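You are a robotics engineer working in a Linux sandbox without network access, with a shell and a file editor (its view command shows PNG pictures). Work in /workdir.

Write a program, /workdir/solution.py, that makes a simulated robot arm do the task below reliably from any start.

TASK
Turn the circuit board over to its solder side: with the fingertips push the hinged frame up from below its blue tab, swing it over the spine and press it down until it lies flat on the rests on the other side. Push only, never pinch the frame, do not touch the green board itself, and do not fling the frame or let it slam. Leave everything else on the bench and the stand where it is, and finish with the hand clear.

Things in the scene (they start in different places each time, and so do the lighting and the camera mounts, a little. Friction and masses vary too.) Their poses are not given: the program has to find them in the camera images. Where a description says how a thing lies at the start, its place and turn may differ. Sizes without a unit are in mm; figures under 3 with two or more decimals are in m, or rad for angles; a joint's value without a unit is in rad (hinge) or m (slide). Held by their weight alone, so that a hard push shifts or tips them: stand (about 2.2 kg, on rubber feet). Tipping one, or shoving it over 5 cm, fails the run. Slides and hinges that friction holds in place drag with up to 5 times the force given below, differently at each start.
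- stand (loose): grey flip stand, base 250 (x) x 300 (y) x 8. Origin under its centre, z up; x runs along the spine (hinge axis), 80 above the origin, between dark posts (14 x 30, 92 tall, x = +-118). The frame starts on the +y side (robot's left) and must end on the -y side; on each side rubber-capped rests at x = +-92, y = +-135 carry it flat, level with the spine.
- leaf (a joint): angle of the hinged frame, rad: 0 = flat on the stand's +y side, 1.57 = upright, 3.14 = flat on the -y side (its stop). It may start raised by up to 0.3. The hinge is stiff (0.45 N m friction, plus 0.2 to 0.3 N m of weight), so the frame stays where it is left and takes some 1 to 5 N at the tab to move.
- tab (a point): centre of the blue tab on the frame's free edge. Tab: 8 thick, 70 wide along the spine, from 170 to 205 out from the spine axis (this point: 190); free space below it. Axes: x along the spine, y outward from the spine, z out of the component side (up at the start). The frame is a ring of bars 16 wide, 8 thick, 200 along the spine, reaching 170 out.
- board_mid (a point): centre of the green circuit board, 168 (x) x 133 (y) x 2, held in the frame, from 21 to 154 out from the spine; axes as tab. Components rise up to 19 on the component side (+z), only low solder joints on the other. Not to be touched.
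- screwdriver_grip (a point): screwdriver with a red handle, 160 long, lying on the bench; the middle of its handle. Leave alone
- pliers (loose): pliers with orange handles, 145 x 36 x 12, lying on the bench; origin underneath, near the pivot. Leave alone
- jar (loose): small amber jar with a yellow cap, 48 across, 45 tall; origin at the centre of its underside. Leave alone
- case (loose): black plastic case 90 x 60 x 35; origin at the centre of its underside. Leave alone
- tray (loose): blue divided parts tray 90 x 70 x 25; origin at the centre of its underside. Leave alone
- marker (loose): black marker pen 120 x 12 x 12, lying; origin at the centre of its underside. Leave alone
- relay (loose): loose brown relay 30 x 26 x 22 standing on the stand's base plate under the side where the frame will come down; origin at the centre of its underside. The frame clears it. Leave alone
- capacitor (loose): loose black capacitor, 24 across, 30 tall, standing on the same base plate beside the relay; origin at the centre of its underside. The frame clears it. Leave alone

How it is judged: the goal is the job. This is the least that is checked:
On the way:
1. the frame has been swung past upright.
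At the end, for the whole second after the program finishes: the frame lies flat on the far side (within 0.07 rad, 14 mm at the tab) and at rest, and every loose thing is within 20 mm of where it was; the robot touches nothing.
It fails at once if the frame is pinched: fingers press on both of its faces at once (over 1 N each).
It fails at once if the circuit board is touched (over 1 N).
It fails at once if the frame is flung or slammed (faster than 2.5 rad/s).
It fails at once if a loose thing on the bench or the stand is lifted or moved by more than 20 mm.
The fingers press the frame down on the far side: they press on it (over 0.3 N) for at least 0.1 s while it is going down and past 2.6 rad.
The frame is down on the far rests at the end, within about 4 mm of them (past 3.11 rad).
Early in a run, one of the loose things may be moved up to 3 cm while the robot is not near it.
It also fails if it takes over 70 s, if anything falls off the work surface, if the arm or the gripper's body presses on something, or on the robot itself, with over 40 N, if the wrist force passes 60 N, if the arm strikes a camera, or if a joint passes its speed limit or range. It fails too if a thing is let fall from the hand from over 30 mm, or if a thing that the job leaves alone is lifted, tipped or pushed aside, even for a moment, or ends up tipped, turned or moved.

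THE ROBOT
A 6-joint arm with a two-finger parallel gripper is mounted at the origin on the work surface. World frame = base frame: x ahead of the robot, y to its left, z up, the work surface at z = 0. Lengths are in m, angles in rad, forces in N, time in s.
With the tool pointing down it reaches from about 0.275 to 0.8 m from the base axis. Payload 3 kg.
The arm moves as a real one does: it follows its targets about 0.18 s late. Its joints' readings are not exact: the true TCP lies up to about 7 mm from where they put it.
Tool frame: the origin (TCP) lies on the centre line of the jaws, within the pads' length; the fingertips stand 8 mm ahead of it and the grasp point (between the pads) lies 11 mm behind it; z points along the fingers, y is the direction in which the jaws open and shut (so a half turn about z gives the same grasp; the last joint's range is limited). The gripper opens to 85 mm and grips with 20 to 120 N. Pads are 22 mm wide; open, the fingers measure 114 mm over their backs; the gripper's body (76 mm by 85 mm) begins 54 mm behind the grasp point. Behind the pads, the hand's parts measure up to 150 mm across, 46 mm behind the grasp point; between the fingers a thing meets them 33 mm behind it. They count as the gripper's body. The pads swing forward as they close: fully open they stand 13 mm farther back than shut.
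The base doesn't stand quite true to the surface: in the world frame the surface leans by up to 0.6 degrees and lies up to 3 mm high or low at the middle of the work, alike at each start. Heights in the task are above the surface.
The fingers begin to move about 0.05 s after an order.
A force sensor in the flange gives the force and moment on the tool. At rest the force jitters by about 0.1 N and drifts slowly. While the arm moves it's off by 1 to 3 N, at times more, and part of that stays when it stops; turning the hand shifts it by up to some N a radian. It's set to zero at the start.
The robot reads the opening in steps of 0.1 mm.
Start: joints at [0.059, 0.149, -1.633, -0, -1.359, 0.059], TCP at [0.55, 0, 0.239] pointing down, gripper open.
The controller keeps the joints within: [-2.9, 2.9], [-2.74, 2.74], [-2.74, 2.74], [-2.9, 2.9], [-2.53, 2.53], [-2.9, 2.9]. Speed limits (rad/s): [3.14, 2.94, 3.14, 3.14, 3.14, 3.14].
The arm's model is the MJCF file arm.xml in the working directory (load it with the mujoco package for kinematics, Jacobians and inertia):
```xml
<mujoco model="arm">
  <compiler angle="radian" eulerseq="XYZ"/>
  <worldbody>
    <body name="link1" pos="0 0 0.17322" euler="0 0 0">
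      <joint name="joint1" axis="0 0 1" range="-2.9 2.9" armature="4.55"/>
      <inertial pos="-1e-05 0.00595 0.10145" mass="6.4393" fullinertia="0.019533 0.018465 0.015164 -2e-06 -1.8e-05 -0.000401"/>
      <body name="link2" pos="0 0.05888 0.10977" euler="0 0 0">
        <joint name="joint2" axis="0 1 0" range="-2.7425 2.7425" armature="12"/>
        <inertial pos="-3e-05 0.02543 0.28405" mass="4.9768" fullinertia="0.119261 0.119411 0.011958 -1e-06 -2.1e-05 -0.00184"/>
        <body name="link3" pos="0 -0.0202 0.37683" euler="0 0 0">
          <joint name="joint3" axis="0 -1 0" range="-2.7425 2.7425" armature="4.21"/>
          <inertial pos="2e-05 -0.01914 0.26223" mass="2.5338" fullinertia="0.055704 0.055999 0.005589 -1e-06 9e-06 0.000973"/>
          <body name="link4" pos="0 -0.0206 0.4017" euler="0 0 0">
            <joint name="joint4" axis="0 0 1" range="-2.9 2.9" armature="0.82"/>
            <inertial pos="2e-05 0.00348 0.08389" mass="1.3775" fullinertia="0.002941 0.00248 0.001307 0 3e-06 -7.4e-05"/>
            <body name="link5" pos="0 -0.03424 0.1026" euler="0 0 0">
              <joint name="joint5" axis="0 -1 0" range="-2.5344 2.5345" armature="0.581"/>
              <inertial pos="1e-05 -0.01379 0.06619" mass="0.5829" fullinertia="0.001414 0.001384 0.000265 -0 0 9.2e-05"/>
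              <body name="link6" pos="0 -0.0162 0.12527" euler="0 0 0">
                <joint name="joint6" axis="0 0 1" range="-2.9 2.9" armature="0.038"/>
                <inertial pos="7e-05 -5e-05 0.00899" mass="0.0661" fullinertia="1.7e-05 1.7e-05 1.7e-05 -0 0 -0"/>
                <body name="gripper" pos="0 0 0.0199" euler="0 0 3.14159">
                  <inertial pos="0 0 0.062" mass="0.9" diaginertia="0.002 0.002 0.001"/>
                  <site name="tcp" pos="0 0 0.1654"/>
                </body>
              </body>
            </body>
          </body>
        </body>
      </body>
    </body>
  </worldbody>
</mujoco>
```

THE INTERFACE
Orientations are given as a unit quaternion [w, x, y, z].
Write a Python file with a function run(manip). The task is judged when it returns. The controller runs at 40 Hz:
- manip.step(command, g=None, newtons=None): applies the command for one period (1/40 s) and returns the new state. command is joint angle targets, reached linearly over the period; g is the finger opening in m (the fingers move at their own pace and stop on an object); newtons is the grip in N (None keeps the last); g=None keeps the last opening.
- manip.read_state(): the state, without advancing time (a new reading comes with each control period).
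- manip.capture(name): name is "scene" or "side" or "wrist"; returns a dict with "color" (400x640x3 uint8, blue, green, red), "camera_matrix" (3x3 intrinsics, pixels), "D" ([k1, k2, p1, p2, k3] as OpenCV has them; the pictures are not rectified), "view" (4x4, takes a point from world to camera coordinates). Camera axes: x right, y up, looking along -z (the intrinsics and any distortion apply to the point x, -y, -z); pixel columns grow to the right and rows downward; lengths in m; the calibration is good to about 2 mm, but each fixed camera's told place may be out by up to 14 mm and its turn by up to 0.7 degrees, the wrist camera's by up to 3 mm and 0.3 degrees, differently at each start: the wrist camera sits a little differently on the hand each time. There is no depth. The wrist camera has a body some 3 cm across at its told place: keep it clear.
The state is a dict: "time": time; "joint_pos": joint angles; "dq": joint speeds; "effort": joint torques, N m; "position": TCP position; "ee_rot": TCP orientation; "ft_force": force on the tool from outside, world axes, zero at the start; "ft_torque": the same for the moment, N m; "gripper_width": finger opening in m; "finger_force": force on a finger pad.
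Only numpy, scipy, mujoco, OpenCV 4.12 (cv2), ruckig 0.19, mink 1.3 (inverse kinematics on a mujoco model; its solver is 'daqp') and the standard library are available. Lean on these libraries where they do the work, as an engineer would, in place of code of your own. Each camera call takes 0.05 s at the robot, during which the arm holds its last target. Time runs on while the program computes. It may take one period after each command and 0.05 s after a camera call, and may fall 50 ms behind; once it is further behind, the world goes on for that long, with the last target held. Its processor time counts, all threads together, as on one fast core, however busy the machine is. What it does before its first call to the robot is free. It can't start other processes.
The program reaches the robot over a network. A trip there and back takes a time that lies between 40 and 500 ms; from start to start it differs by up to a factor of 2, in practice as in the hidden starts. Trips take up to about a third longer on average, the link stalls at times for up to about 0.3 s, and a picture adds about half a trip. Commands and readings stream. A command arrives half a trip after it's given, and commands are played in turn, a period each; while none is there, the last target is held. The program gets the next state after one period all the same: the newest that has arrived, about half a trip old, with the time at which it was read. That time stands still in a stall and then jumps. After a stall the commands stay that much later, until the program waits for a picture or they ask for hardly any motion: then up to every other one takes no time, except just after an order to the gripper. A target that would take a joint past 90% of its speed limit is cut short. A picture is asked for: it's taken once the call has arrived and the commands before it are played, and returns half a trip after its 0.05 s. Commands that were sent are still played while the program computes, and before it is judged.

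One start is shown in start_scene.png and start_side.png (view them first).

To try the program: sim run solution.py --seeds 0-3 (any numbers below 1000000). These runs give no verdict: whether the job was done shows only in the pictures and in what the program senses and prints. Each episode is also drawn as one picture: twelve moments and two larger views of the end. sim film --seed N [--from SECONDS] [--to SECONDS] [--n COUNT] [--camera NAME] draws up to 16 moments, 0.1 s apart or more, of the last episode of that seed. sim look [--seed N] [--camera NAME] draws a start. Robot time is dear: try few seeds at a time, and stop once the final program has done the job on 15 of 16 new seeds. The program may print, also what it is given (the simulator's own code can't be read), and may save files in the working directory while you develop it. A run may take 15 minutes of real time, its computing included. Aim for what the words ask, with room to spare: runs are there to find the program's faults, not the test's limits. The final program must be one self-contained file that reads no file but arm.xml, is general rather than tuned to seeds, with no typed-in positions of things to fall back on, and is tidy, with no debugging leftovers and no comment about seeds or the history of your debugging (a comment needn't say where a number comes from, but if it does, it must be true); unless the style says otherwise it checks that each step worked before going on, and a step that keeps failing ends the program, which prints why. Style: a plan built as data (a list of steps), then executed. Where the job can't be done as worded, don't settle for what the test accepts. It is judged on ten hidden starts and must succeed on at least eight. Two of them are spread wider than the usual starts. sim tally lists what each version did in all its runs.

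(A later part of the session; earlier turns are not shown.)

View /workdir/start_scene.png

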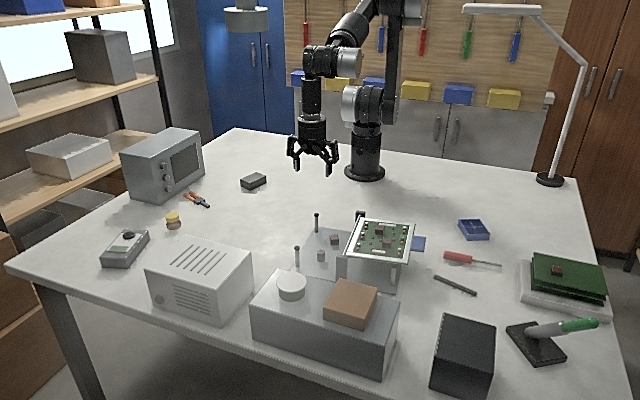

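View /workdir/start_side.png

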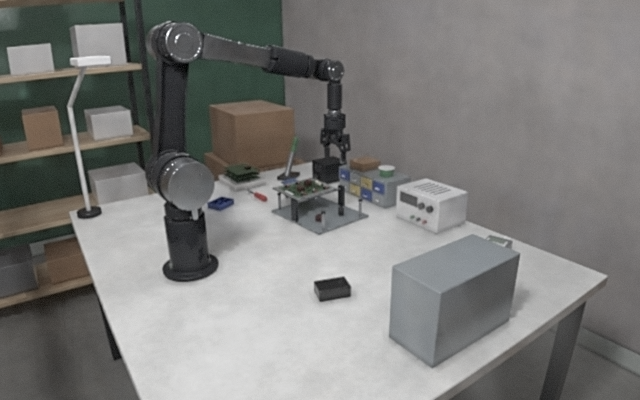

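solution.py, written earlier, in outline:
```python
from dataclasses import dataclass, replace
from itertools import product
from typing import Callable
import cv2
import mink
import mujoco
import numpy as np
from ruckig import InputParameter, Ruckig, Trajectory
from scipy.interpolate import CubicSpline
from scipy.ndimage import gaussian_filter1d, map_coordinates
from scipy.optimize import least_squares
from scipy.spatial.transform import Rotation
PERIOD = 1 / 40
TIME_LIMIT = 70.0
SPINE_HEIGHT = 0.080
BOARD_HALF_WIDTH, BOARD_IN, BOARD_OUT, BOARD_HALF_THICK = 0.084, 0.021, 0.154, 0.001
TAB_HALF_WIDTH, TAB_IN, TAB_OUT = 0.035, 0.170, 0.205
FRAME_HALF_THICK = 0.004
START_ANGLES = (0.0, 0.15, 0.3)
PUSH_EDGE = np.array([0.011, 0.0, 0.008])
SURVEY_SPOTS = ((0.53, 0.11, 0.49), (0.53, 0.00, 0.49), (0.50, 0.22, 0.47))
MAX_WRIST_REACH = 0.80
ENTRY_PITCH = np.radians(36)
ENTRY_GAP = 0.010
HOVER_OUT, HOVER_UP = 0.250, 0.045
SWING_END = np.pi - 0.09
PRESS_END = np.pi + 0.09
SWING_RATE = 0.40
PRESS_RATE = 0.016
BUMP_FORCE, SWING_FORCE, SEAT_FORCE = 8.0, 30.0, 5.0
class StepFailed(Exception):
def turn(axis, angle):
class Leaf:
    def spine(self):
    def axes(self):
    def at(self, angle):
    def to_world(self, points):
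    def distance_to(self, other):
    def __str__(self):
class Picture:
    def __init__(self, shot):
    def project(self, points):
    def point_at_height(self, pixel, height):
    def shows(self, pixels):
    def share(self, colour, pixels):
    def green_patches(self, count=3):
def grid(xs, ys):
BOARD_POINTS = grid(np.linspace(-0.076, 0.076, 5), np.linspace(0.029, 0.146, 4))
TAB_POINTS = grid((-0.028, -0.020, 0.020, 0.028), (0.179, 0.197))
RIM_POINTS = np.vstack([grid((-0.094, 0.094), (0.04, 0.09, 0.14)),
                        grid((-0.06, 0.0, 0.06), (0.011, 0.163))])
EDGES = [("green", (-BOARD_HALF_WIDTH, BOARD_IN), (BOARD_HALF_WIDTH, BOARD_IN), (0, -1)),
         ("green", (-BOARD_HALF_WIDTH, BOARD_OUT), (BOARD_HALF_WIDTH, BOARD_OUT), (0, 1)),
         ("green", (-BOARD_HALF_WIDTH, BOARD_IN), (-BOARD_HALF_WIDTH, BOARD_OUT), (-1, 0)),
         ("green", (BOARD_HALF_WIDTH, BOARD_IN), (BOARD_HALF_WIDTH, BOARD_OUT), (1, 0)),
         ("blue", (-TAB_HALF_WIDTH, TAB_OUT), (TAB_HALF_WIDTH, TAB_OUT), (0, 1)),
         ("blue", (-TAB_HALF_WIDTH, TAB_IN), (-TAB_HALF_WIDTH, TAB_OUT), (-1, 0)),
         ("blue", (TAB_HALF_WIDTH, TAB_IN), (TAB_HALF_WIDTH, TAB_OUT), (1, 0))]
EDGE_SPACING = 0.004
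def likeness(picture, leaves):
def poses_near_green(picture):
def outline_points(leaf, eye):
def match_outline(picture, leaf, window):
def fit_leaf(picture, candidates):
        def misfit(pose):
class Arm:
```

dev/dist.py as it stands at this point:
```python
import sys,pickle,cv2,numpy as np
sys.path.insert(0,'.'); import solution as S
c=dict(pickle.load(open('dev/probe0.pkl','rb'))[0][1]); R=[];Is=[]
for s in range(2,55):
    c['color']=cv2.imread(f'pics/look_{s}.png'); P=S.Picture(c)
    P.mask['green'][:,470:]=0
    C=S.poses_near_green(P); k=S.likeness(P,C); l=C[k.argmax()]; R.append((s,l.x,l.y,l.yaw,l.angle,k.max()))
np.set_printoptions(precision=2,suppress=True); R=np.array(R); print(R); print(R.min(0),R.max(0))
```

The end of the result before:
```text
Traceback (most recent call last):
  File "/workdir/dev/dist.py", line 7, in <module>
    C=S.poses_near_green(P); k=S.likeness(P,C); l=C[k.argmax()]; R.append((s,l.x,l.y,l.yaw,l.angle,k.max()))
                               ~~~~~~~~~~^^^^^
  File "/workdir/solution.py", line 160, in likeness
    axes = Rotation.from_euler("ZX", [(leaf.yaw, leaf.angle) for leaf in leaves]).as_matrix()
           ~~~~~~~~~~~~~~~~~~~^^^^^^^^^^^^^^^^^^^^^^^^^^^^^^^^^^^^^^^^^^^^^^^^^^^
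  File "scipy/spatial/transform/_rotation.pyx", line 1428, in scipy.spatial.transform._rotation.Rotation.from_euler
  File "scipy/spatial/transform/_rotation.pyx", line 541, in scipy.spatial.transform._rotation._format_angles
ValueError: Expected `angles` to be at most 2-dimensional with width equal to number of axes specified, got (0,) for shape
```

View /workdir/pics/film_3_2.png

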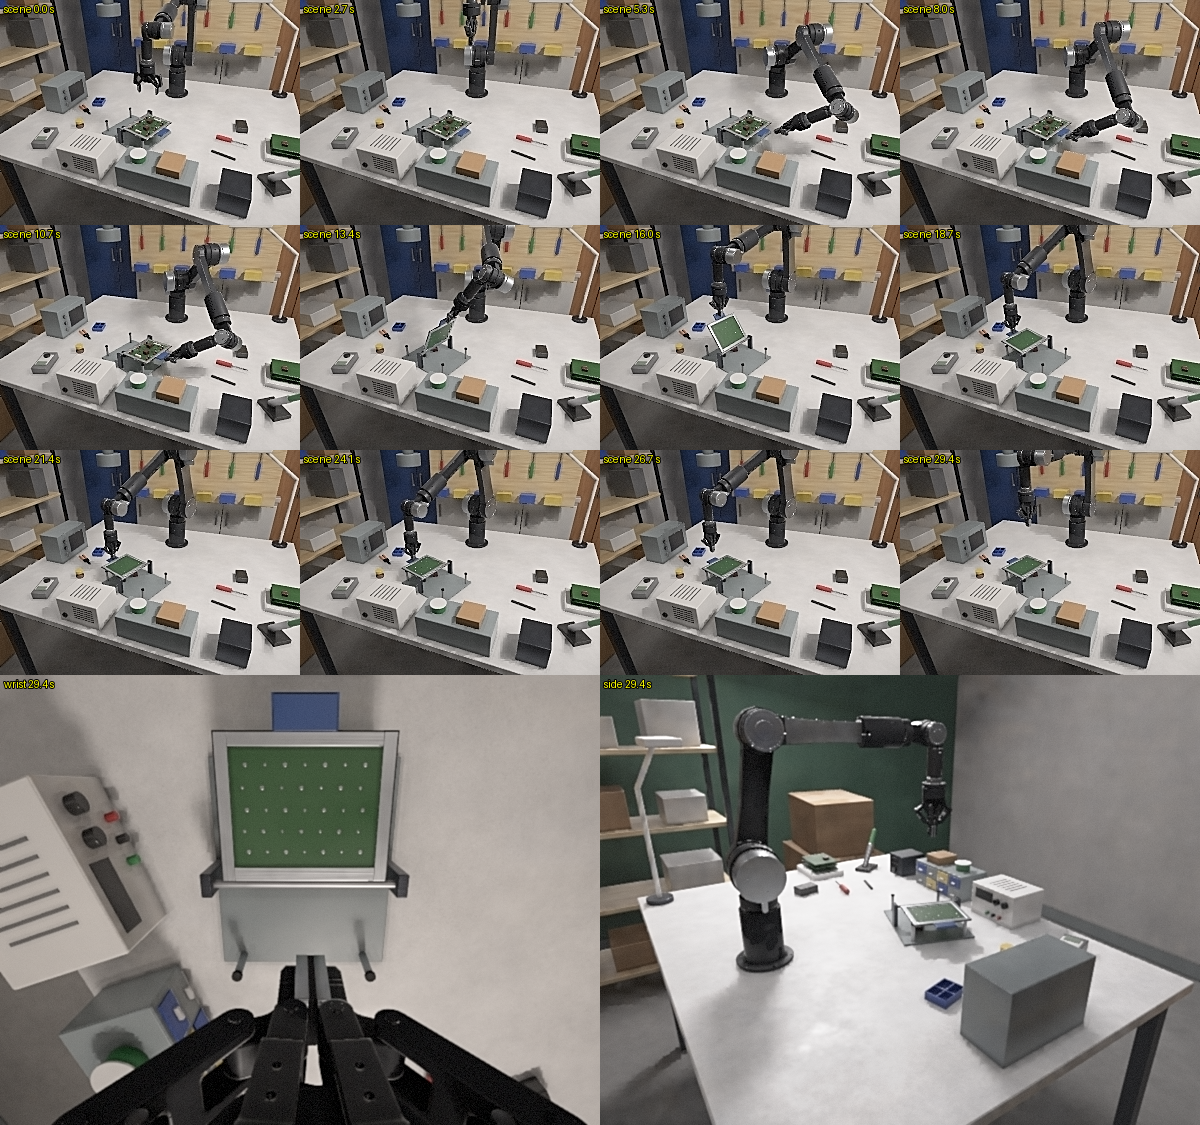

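```bash
cd /workdir; sed -i 's/    C=S.poses_near_green(P); k=/    C=S.poses_near_green(P)\n    if not C: print("none",s); continue\n    k=/' dev/dist.py; python dev/dist.py
```

```text
none 4
none 7
none 8
none 11
none 14
none 16
none 17
none 20
none 22
none 23
none 26
none 31
none 35
none 36
none 37
none 38
none 42
none 46
none 47
none 50
none 52
[[ 2.    0.6  -0.04 -0.37  0.15  0.8 ]
 [ 3.    0.28 -1.34  0.98  0.3   0.43]
 [ 5.    0.28 -1.45  0.49  0.3   0.53]
 [ 6.   -0.14 -1.27 -1.22  0.3   0.48]
 [ 9.    0.67  0.    0.24  0.    0.89]
 [10.   -1.84 -2.36 -0.86  0.15  0.42]
 [12.    0.52  0.16  0.49  0.    0.72]
 [13.    0.62  0.11 -0.12  0.3   0.75]
 [15.    0.6   0.14 -0.49  0.3   0.8 ]
 [18.   -1.1  -1.74 -1.22  0.    0.3 ]
 [19.    0.01 -0.97  0.98  0.15  0.8 ]
 [21.   -1.13 -1.88 -1.22  0.    0.3 ]
 [24.    0.54  0.09  0.49  0.    0.82]
 [25.    0.58 -0.1   0.24  0.15  0.74]
 [27.   -1.07 -1.8  -0.61  0.    0.57]
 [28.   -2.34 -3.   -0.86  0.    0.67]
 [29.    0.24 -1.32  0.12  0.    0.54]
 [30.    0.65  0.05  0.    0.3   0.8 ]
 [32.    0.13 -1.35 -0.73  0.    0.48]
 [33.   -1.3  -1.85 -1.22  0.3   0.36]
 [34.   -1.37 -3.59 -1.22  0.    0.3 ]
 [39.   -1.11 -1.9  -0.86  0.    0.48]
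 [40.    0.27 -1.33  1.1   0.15  0.49]
 [41.    0.59  0.11  0.49  0.3   0.8 ]
 [43.   -1.66 -2.8  -0.73  0.    0.57]
 [44.    0.56  0.04  0.61  0.    0.79]
 [45.    0.54 -0.08  0.24  0.3   0.7 ]
 [48.   -1.63 -2.21 -0.98  0.    0.65]
 [49.   -0.18 -1.27 -0.73  0.3   0.59]
 [51.   -0.11 -1.31 -0.73  0.15  0.65]
 [53.    0.65  0.09  0.49  0.15  0.8 ]
 [54.    0.5   0.05  0.12  0.3   0.78]]
[ 2.   -2.34 -3.59 -1.22  0.    0.3 ] [54.    0.67  0.16  1.1   0.3   0.89]
```

```bash
cd /workdir; cat > dev/dist.py <<'E'
import sys,pickle,cv2,numpy as np
sys.path.insert(0,'.'); import solution as S
c=dict(pickle.load(open('dev/probe0.pkl','rb'))[0][1]); R=[];Is=[]
for s in range(2,55):
    c['color']=cv2.imread(f'pics/look_{s}.png'); P=S.Picture(c)
    b,g,r=cv2.split(cv2.GaussianBlur(c['color'].astype(np.float32),(0,0),.8))
    m=(g-np.maximum(b,r)>0.05*((b+g+r)/3+15)); m[:,470:]=0;m[:,:250]=0;m[:170]=0;m[265:]=0
    m=cv2.morphologyEx(m.astype(np.uint8),cv2.MORPH_CLOSE,np.ones((9,9)))>0
    P.mask['green']=m
    C=S.poses_near_green(P)
    if not C: print("none",s); continue
    k=S.likeness(P,C); l=C[k.argmax()]; R.append((s,l.x,l.y,l.yaw,l.angle,k.max()))
    Is.append(cv2.putText(c['color'][160:320,220:500].copy(),str(s),(3,15),0,.5,(0,0,255),1))
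np.set_printoptions(precision=2,suppress=True); R=np.array(R); print(R); print(R.min(0),R.max(0))
cv2.imwrite('dev/m.png',np.vstack([np.hstack(Is[i:i+7]) for i in range(len(Is)-49,len(Is),7)]))
E
python dev/dist.py
```

View /workdir/dev/m.png

```text
none 4
none 6
none 11
none 18
none 31
none 43
[[ 2.    0.58 -0.04 -0.49  0.15  1.23]
 [ 3.    0.57  0.04  0.37  0.    1.09]
 [ 5.    0.59 -0.06  0.24  0.    1.09]
 [ 7.    0.59  0.17  0.    0.15  1.15]
 [ 8.    0.61  0.19  0.12  0.    1.02]
 [ 9.    0.66 -0.    0.12  0.    1.18]
 [10.    0.5  -0.07 -0.24  0.    0.94]
 [12.    0.52  0.16  0.    0.3   1.07]
 [13.    0.65  0.1   0.    0.3   0.96]
 [14.    0.47 -0.09 -0.37  0.15  0.75]
 [15.    0.62  0.13 -0.37  0.3   0.87]
 [16.    0.54  0.06  0.24  0.3   0.98]
 [17.    0.59 -0.09 -0.12  0.3   0.72]
 [19.    0.65 -0.03 -0.37  0.3   0.68]
 [20.    0.55  0.08 -0.12  0.3   0.95]
 [21.    0.59  0.07 -0.12  0.15  0.92]
 [22.    0.6  -0.01 -0.37  0.15  0.96]
 [23.    0.54  0.16 -0.24  0.15  0.93]
 [24.    0.54  0.08  0.24  0.15  1.03]
 [25.    0.6  -0.08  0.12  0.3   0.98]
 [26.    0.67 -0.03  0.98  0.3   0.73]
 [27.    0.62  0.03 -0.24  0.15  1.02]
 [28.    0.57  0.13  0.    0.3   0.93]
 [29.    0.5   0.12  0.24  0.15  0.89]
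 [30.    0.66  0.05  0.    0.3   0.88]
 [32.    0.66 -0.07  0.37  0.15  0.98]
 [33.    0.57  0.14  0.24  0.    0.79]
 [34.    0.48  0.08 -0.24  0.3   1.09]
 [35.    0.72 -0.05  0.86  0.3   0.5 ]
 [36.    0.57 -0.07  0.12  0.15  0.93]
 [37.    0.56  0.08  0.49  0.    0.9 ]
 [38.    0.62  0.07  0.24  0.    1.02]
 [39.    0.62 -0.07 -0.24  0.3   0.71]
 [40.    0.59  0.01 -0.49  0.3   0.8 ]
 [41.    0.63  0.16  0.86  0.3   0.79]
 [42.    0.67 -0.1   0.37  0.    0.69]
 [44.    0.56  0.03  0.37  0.15  1.04]
 [45.    0.52 -0.1   0.61  0.    0.97]
 [46.    0.57 -0.08 -0.86  0.3   0.67]
 [47.    0.51  0.07 -0.49  0.3   0.9 ]
 [48.    0.45  0.05 -0.98  0.15  0.75]
 [49.    0.58  0.13  0.    0.3   0.93]
 [50.    0.62  0.07  0.    0.3   0.86]
 [51.    0.52 -0.12 -0.49  0.3   0.76]
 [52.    0.64  0.02 -0.49  0.3   0.86]
 [53.    0.66  0.1   0.61  0.15  0.91]
 [54.    0.56  0.08  0.73  0.15  0.9 ]]
[ 2.    0.45 -0.12 -0.98  0.    0.5 ] [54.    0.72  0.19  0.98  0.3   1.23]
Traceback (most recent call last):
  File "/workdir/dev/dist.py", line 15, in <module>
    cv2.imwrite('dev/m.png',np.vstack([np.hstack(Is[i:i+7]) for i in range(len(Is)-49,len(Is),7)]))
                                       ~~~~~~~~~^^^^^^^^^^^
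ValueError: need at least one array to concatenate
```

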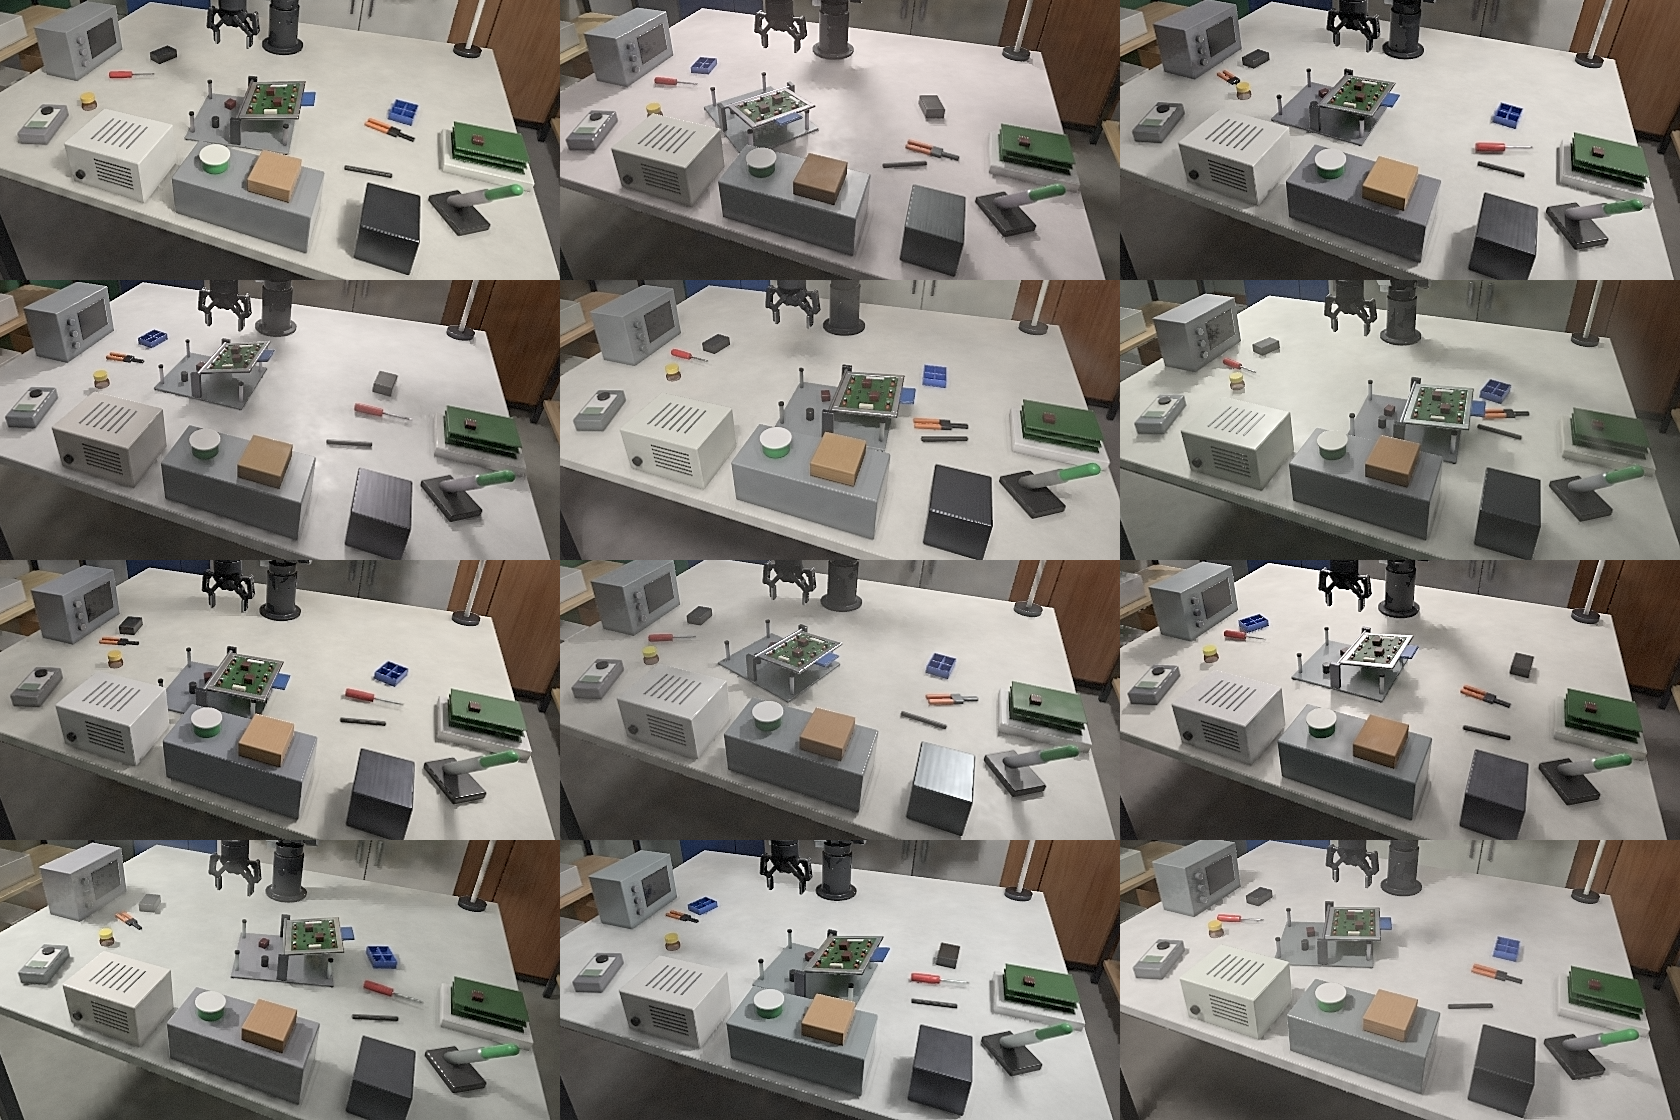

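```bash
cd /workdir; python -c "
import cv2,numpy as np
Is=[cv2.putText(cv2.imread(f'pics/look_{s}.png')[160:310,220:530].copy(),str(s),(3,15),0,.5,(0,0,255),1) for s in range(13,55)]
cv2.imwrite('dev/m.png',np.vstack([np.hstack(Is[i:i+6]) for i in range(0,42,6)]))"
```

View /workdir/dev/m.png

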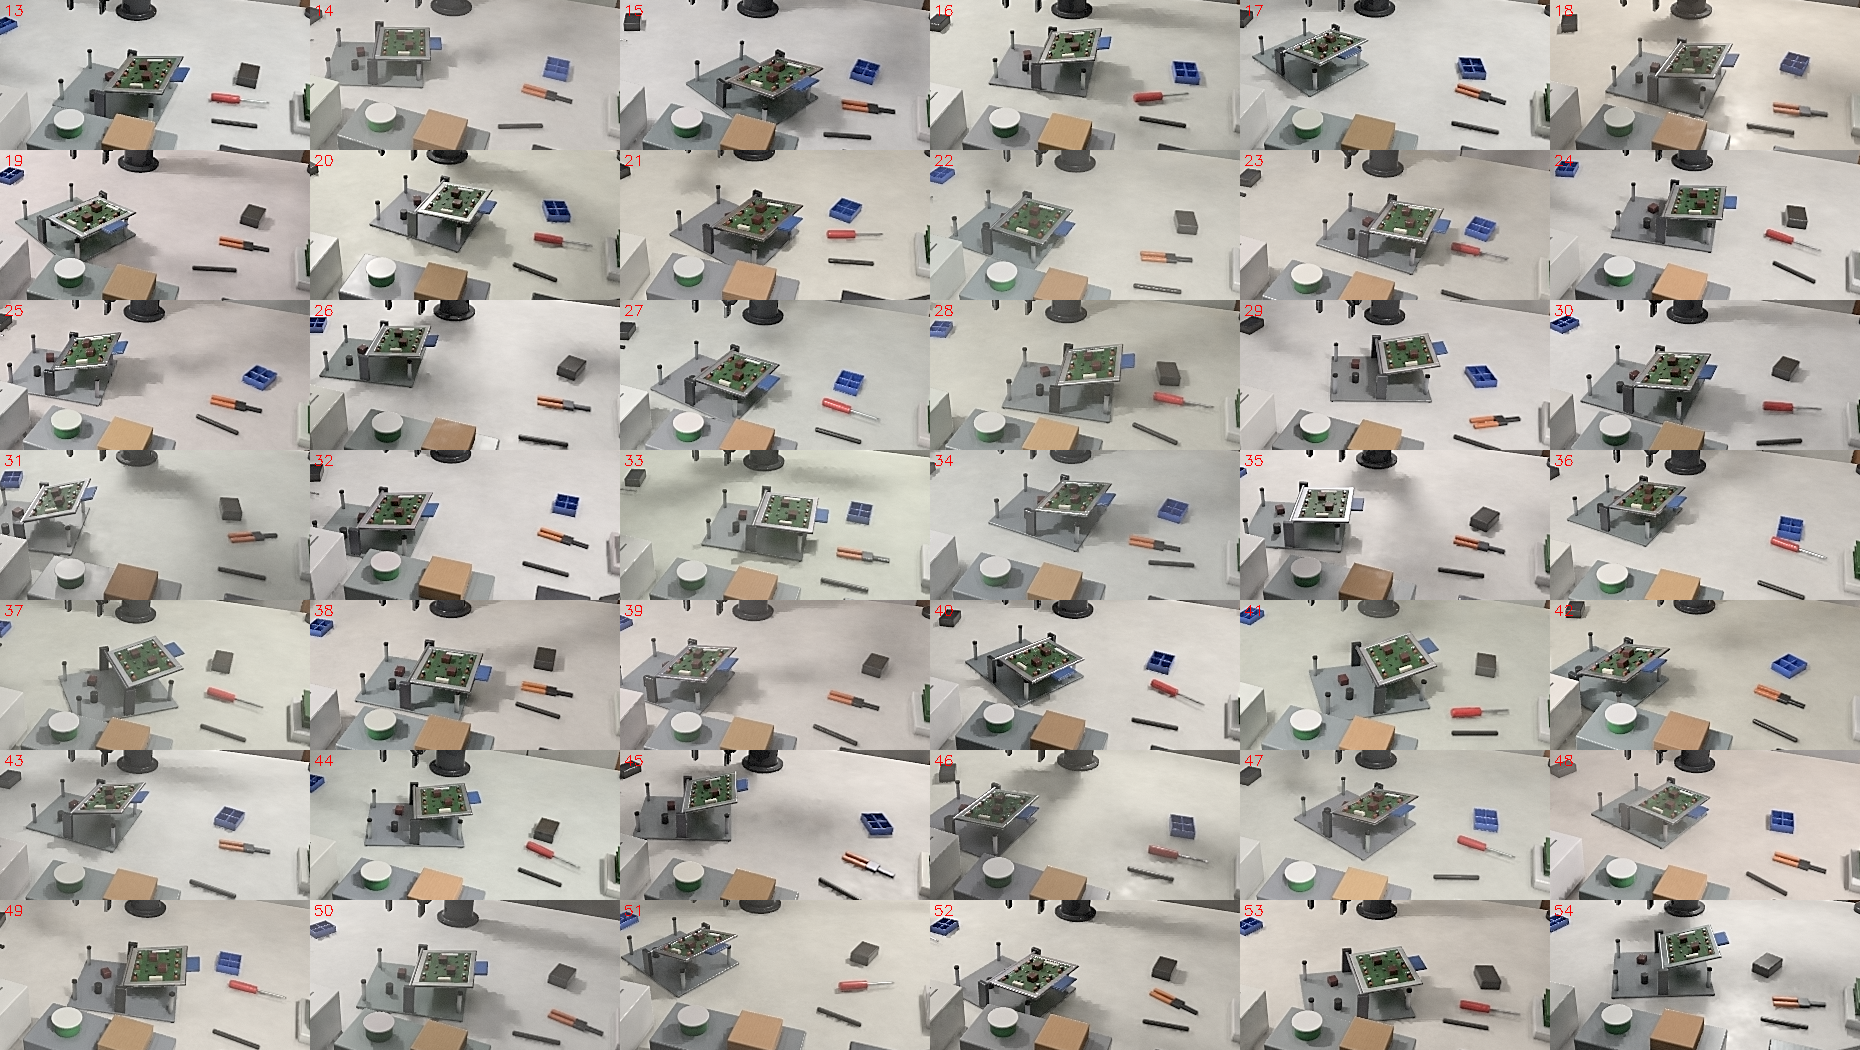

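```bash
cd /workdir; mkdir -p dev/w; for s in $(seq 3 54); do sim look --seed $s --camera wrist >/dev/null; cp pics/look_$s.png dev/w/$s.png; done
cat > dev/w.py <<'E'
import sys,pickle,cv2,numpy as np
sys.path.insert(0,'.');sys.path.insert(0,'dev'); import solution as S
c=dict(pickle.load(open('dev/probe0.pkl','rb'))[2][1]); Is=[]
for s in range(3,55):
    c['color']=cv2.imread(f'dev/w/{s}.png'); P=S.Picture(c)
    b,g,r=cv2.split(cv2.GaussianBlur(c['color'].astype(np.float32),(0,0),.8)); L=(b+g+r)/3+15
    G=(g-np.maximum(b,r))/L; B=(b-r)/L
    try: l=S.fit_leaf(P,S.poses_near_green(P))
    except S.StepFailed as e: l=str(e)[:150]
    print(s,'G %.2f bg %.2f | B %.2f bg %.2f'%(np.median(G[G>.09]),np.median(G),np.median(B[B>.18]) if (B>.18).any() else 0,np.median(B)),l)
    I=c['color'].copy(); I[cv2.morphologyEx((P.mask['green']|P.mask['blue']).astype(np.uint8),cv2.MORPH_GRADIENT,np.ones((2,2)))>0]=(255,0,255)
    Is.append(cv2.putText(cv2.resize(I,(272,170),interpolation=cv2.INTER_AREA),str(s),(3,15),0,.5,(0,0,255),1))
cv2.imwrite('dev/m.png',np.vstack([np.hstack(Is[i:i+7]) for i in range(0,49,7)]))
E
python dev/w.py
```

View /workdir/dev/m.png

```text
3 G 0.21 bg -0.02 | B 0.59 bg -0.07 too little of the board's outline is in the picture
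4 G 0.20 bg -0.05 | B 0.36 bg -0.06 too little of the board's outline is in the picture
5 G 0.17 bg -0.02 | B 0.47 bg -0.05 too little of the board's outline is in the picture
6 G 0.19 bg -0.03 | B 0.37 bg -0.05 too little of the board's outline is in the picture
7 G 0.22 bg -0.02 | B 0.52 bg -0.06 too little of the board's outline is in the picture
8 G 0.14 bg -0.00 | B 0.44 bg -0.06 too little of the board's outline is in the picture
9 G 0.17 bg -0.02 | B 0.47 bg -0.07 too little of the board's outline is in the picture
10 G 0.14 bg -0.02 | B 0.41 bg -0.05 too little of the board's outline is in the picture
11 G 0.25 bg -0.03 | B 0.48 bg -0.06 too little of the board's outline is in the picture
12 G 0.24 bg -0.01 | B 0.45 bg -0.05 too little of the board's outline is in the picture
13 G 0.24 bg -0.02 | B 0.53 bg -0.02 too little of the board's outline is in the picture
14 G 0.22 bg -0.02 | B 0.48 bg -0.05 too little of the board's outline is in the picture
15 G 0.29 bg -0.02 | B 0.59 bg -0.03 too little of the board's outline is in the picture
16 G 0.25 bg -0.02 | B 0.62 bg -0.05 too little of the board's outline is in the picture
17 G 0.17 bg -0.01 | B 0.44 bg -0.04 too little of the board's outline is in the picture
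18 G 0.19 bg -0.04 | B 0.35 bg -0.10 too little of the board's outline is in the picture
19 G 0.13 bg -0.05 | B 0.57 bg -0.06 too little of the board's outline is in the picture
20 G 0.27 bg -0.01 | B 0.51 bg -0.07 too little of the board's outline is in the picture
21 G 0.18 bg -0.03 | B 0.60 bg -0.07 too little of the board's outline is in the picture
22 G 0.16 bg -0.01 | B 0.49 bg -0.06 too little of the board's outline is in the picture
23 G 0.18 bg -0.03 | B 0.52 bg -0.07 too little of the board's outline is in the picture
24 G 0.21 bg -0.02 | B 0.51 bg -0.05 too little of the board's outline is in the picture
25 G 0.29 bg -0.04 | B 0.58 bg -0.06 too little of the board's outline is in the picture
26 G 0.20 bg -0.03 | B 0.46 bg -0.05 too little of the board's outline is in the picture
27 G 0.18 bg -0.01 | B 0.60 bg -0.03 too little of the board's outline is in the picture
28 G 0.15 bg -0.01 | B 0.46 bg -0.07 too little of the board's outline is in the picture
29 G 0.18 bg -0.02 | B 0.54 bg -0.04 too little of the board's outline is in the picture
30 G 0.23 bg -0.03 | B 0.60 bg -0.04 too little of the board's outline is in the picture
31 G 0.18 bg -0.02 | B 0.31 bg -0.04 too little of the board's outline is in the picture
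32 G 0.18 bg -0.03 | B 0.50 bg -0.04 too little of the board's outline is in the picture
33 G 0.15 bg 0.00 | B 0.40 bg -0.06 too little of the board's outline is in the picture
34 G 0.14 bg -0.01 | B 0.45 bg -0.03 too little of the board's outline is in the picture
35 G 0.22 bg -0.03 | B 0.40 bg -0.05 too little of the board's outline is in the picture
36 G 0.30 bg -0.02 | B 0.62 bg -0.06 too little of the board's outline is in the picture
37 G 0.15 bg -0.01 | B 0.33 bg -0.06 too little of the board's outline is in the picture
38 G 0.27 bg -0.04 | B 0.63 bg -0.06 too little of the board's outline is in the picture
39 G 0.17 bg -0.04 | B 0.50 bg -0.07 too little of the board's outline is in the picture
40 G 0.19 bg -0.02 | B 0.45 bg -0.05 too little of the board's outline is in the picture
41 G 0.24 bg -0.01 | B 0.37 bg -0.06 too little of the board's outline is in the picture
42 G 0.31 bg -0.03 | B 0.56 bg -0.08 too little of the board's outline is in the picture
43 G 0.14 bg -0.01 | B 0.43 bg -0.04 too little of the board's outline is in the picture
44 G 0.27 bg -0.01 | B 0.53 bg -0.04 too little of the board's outline is in the picture
45 G 0.16 bg -0.03 | B 0.43 bg -0.06 too little of the board's outline is in the picture
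46 G 0.17 bg -0.02 | B 0.31 bg -0.07 too little of the board's outline is in the picture
47 G 0.23 bg -0.01 | B 0.48 bg -0.05 too little of the board's outline is in the picture
48 G 0.17 bg -0.05 | B 0.44 bg -0.09 too little of the board's outline is in the picture
49 G 0.18 bg -0.03 | B 0.48 bg -0.07 too little of the board's outline is in the picture
50 G 0.16 bg -0.02 | B 0.50 bg -0.04 too little of the board's outline is in the picture
51 G 0.16 bg -0.02 | B 0.34 bg -0.07 the outline does not fit the picture (spine at (0.623, 0.100, 0.070), turned 0.055, hinge 0.176; edge support [28  0  4 10  0  0  0])
52 G 0.25 bg -0.03 | B 0.52 bg -0.07 too little of the board's outline is in the picture
53 G 0.26 bg -0.04 | B 0.55 bg -0.08 too little of the board's outline is in the picture
54 G 0.20 bg -0.02 | B 0.48 bg -0.04 too little of the board's outline is in the picture
```

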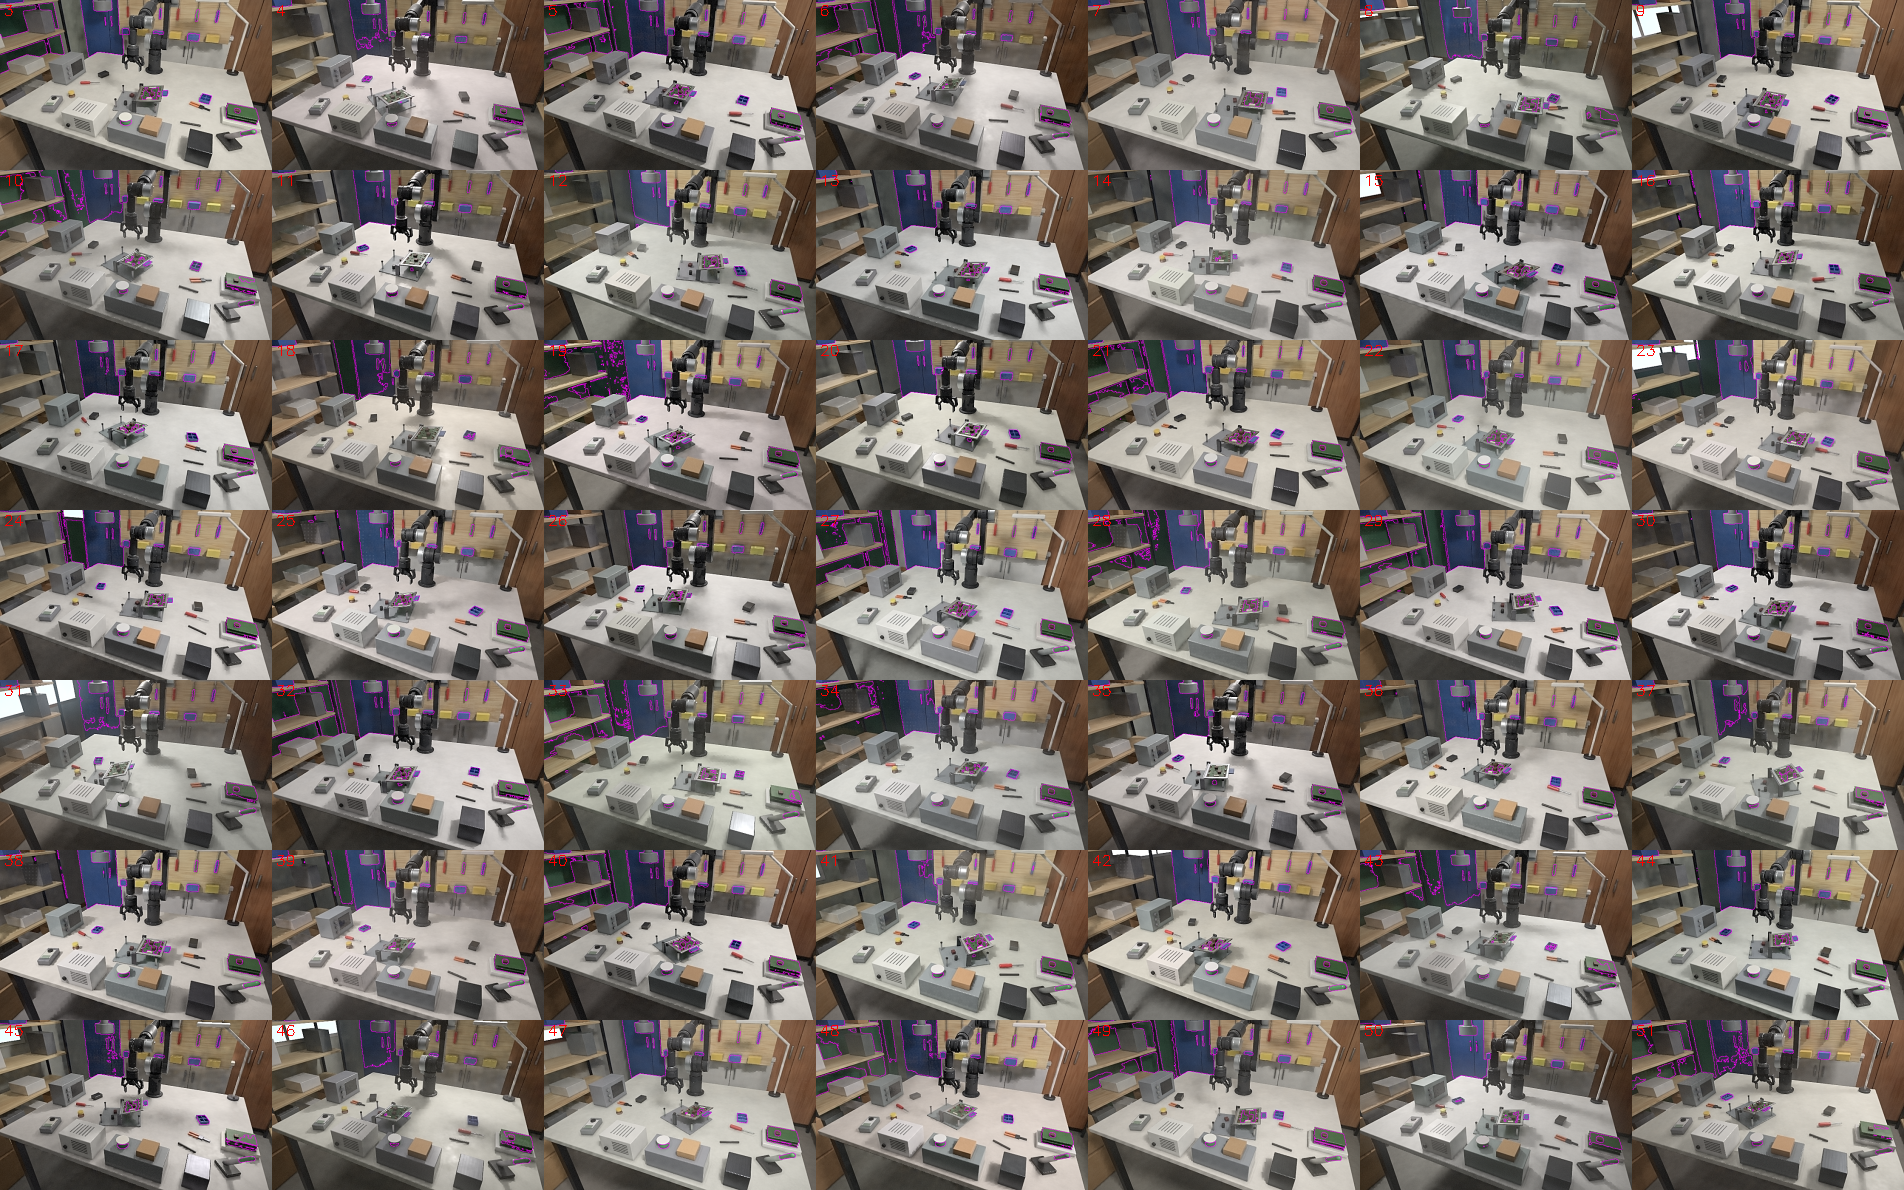

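```bash
cd /workdir; sim look --seed 3 --camera wrist; ls pics | grep -v '^look_[0-9]*.png' | head -8
```

```text
picture: /workdir/pics/look_107.png
film_1_2.png
film_2_2.png
film_3_2.png
```

```bash
cd /workdir; for s in $(seq 3 54); do cp pics/look_$((s+52)).png dev/w/$s.png; done; python dev/w.py
```

View /workdir/dev/m.png

```text
3 G 0.20 bg -0.05 | B 0.54 bg -0.10 the outline does not fit the picture (spine at (0.552, 0.049, 0.083), turned 0.140, hinge -0.033; edge support [25 33  7 31  0  0  0])
4 G 0.16 bg -0.07 | B 0.47 bg -0.09 spine at (0.557, -0.081, 0.070), turned -0.652, hinge 0.158
5 G 0.23 bg -0.04 | B 0.43 bg -0.09 spine at (0.521, -0.078, 0.070), turned -0.021, hinge 0.086
6 G 0.17 bg -0.05 | B 0.62 bg -0.09 spine at (0.449, -0.090, 0.076), turned -0.007, hinge 0.262
7 G 0.27 bg -0.03 | B 0.63 bg -0.08 the outline does not fit the picture (spine at (0.568, 0.135, 0.079), turned 0.059, hinge -0.044; edge support [40 27 11 31  0  0  0])
8 G 0.22 bg -0.03 | B 0.69 bg -0.10 too little of the board's outline is in the picture
9 G 0.16 bg -0.05 | B 0.34 bg -0.12 too little of the board's outline is in the picture
10 G 0.19 bg -0.05 | B 0.41 bg -0.12 spine at (0.507, -0.053, 0.071), turned -0.323, hinge 0.117
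11 G 0.16 bg -0.04 | B 0.52 bg -0.09 spine at (0.476, -0.013, 0.073), turned -0.019, hinge 0.147
12 G 0.26 bg -0.02 | B 0.51 bg -0.07 the outline does not fit the picture (spine at (0.515, 0.158, 0.082), turned 0.603, hinge 0.170; edge support [8 5 6 5 8 2 4])
13 G 0.14 bg -0.04 | B 0.61 bg -0.08 the outline does not fit the picture (spine at (0.565, 0.113, 0.047), turned -0.083, hinge 0.230; edge support [36  9 17 10  1  2  0])
14 G 0.21 bg -0.04 | B 0.60 bg -0.08 spine at (0.507, -0.104, 0.074), turned 0.350, hinge 0.018
15 G 0.22 bg -0.03 | B 0.68 bg -0.06 the outline does not fit the picture (spine at (0.665, 0.208, 0.046), turned 1.237, hinge 0.395; edge support [ 5 15 31  5  0  0  0])
16 G 0.21 bg -0.02 | B 0.52 bg -0.07 spine at (0.453, 0.035, 0.076), turned 0.107, hinge 0.204
17 G 0.22 bg -0.04 | B 0.47 bg -0.05 spine at (0.462, -0.095, 0.075), turned -0.466, hinge 0.187
18 G 0.17 bg -0.07 | B 0.47 bg -0.14 spine at (0.515, 0.076, 0.074), turned -0.040, hinge 0.232
19 G 0.18 bg -0.06 | B 0.49 bg -0.09 spine at (0.541, -0.054, 0.072), turned -0.507, hinge 0.148
20 G 0.22 bg -0.03 | B 0.54 bg -0.10 spine at (0.456, 0.066, 0.075), turned -0.131, hinge 0.083
21 G 0.18 bg -0.05 | B 0.51 bg -0.12 the outline does not fit the picture (spine at (0.559, 0.099, 0.082), turned -0.330, hinge 0.008; edge support [23 34  7 31  0  0  0])
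22 G 0.23 bg -0.03 | B 0.50 bg -0.08 spine at (0.559, -0.048, 0.071), turned -0.115, hinge 0.026
23 G 0.26 bg -0.06 | B 0.55 bg -0.12 spine at (0.481, 0.129, 0.076), turned -0.055, hinge 0.101
24 G 0.20 bg -0.05 | B 0.53 bg -0.09 spine at (0.467, 0.060, 0.068), turned 0.165, hinge 0.142
25 G 0.27 bg -0.05 | B 0.53 bg -0.08 spine at (0.539, -0.099, 0.074), turned 0.149, hinge 0.281
26 G 0.16 bg -0.04 | B 0.49 bg -0.08 spine at (0.451, -0.146, 0.075), turned 0.145, hinge 0.110
27 G 0.27 bg -0.01 | B 0.53 bg -0.06 spine at (0.544, 0.004, 0.070), turned -0.211, hinge 0.065
28 G 0.27 bg -0.03 | B 0.61 bg -0.11 the outline does not fit the picture (spine at (0.514, 0.160, 0.069), turned 0.148, hinge 0.004; edge support [15 25 12 31  0  0  0])
29 G 0.24 bg -0.05 | B 0.53 bg -0.09 too little of the board's outline is in the picture
30 G 0.25 bg -0.02 | B 0.52 bg -0.06 the outline does not fit the picture (spine at (0.553, 0.046, 0.060), turned -0.020, hinge 0.086; edge support [31 34 16 31  0  0  0])
31 G 0.29 bg -0.02 | B 0.47 bg -0.06 spine at (0.575, -0.178, 0.075), turned 0.151, hinge 0.294
32 G 0.25 bg -0.04 | B 0.44 bg -0.08 spine at (0.607, -0.085, 0.074), turned 0.056, hinge 0.185
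33 G 0.15 bg -0.03 | B 0.47 bg -0.11 the outline does not fit the picture (spine at (0.473, 0.135, 0.046), turned 0.095, hinge 0.098; edge support [31 21  8 31 15  1  6])
34 G 0.25 bg -0.02 | B 0.57 bg -0.07 spine at (0.452, 0.064, 0.073), turned -0.120, hinge 0.202
35 G 0.17 bg -0.03 | B 0.38 bg -0.06 spine at (0.545, -0.101, 0.071), turned 0.256, hinge 0.055
36 G 0.30 bg -0.04 | B 0.58 bg -0.08 spine at (0.435, -0.082, 0.072), turned -0.153, hinge 0.123
37 G 0.17 bg -0.03 | B 0.55 bg -0.11 spine at (0.544, 0.097, 0.071), turned 0.653, hinge 0.212
38 G 0.18 bg -0.07 | B 0.47 bg -0.13 spine at (0.547, 0.054, 0.074), turned 0.039, hinge 0.027
39 G 0.21 bg -0.05 | B 0.52 bg -0.09 spine at (0.564, -0.100, 0.074), turned -0.125, hinge 0.201
40 G 0.20 bg -0.03 | B 0.40 bg -0.08 spine at (0.494, -0.016, 0.070), turned -0.517, hinge 0.051
41 G 0.21 bg -0.03 | B 0.40 bg -0.11 the outline does not fit the picture (spine at (0.529, 0.146, 0.056), turned 0.604, hinge 0.255; edge support [17  0 15 30 15  0  0])
42 G 0.23 bg -0.03 | B 0.41 bg -0.09 the outline does not fit the picture (spine at (0.615, -0.097, 0.074), turned -0.243, hinge 0.287; edge support [25 32 20  3 15  6  5])
43 G 0.22 bg -0.05 | B 0.39 bg -0.08 spine at (0.465, -0.046, 0.073), turned -0.084, hinge 0.277
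44 G 0.19 bg -0.02 | B 0.63 bg -0.07 spine at (0.457, 0.018, 0.076), turned 0.382, hinge 0.121
45 G 0.24 bg -0.05 | B 0.45 bg -0.08 the outline does not fit the picture (spine at (0.477, -0.110, 0.042), turned 0.351, hinge 0.396; edge support [23 38  9 23 15  6  6])
46 G 0.17 bg -0.04 | B 0.37 bg -0.11 spine at (0.580, -0.151, 0.072), turned -0.101, hinge 0.164
47 G 0.20 bg -0.03 | B 0.47 bg -0.10 spine at (0.456, 0.063, 0.070), turned -0.403, hinge 0.245
48 G 0.28 bg -0.06 | B 0.49 bg -0.11 spine at (0.441, -0.025, 0.071), turned -0.294, hinge 0.034
49 G 0.21 bg -0.05 | B 0.45 bg -0.09 the outline does not fit the picture (spine at (0.544, 0.117, 0.092), turned 0.210, hinge -0.002; edge support [16 21 10 30  0  1  5])
50 G 0.25 bg -0.03 | B 0.52 bg -0.07 spine at (0.541, 0.036, 0.073), turned 0.217, hinge 0.126
51 G 0.29 bg -0.05 | B 0.46 bg -0.11 spine at (0.492, -0.136, 0.070), turned -0.458, hinge 0.248
52 G 0.23 bg -0.03 | B 0.47 bg -0.09 spine at (0.594, -0.022, 0.072), turned -0.284, hinge 0.146
53 G 0.24 bg -0.05 | B 0.51 bg -0.11 spine at (0.579, 0.096, 0.072), turned 0.531, hinge 0.092
54 G 0.17 bg -0.03 | B 0.54 bg -0.07 the outline does not fit the picture (spine at (0.534, 0.081, 0.062), turned 0.371, hinge 0.251; edge support [29 16  8  0  5  0  0])
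```

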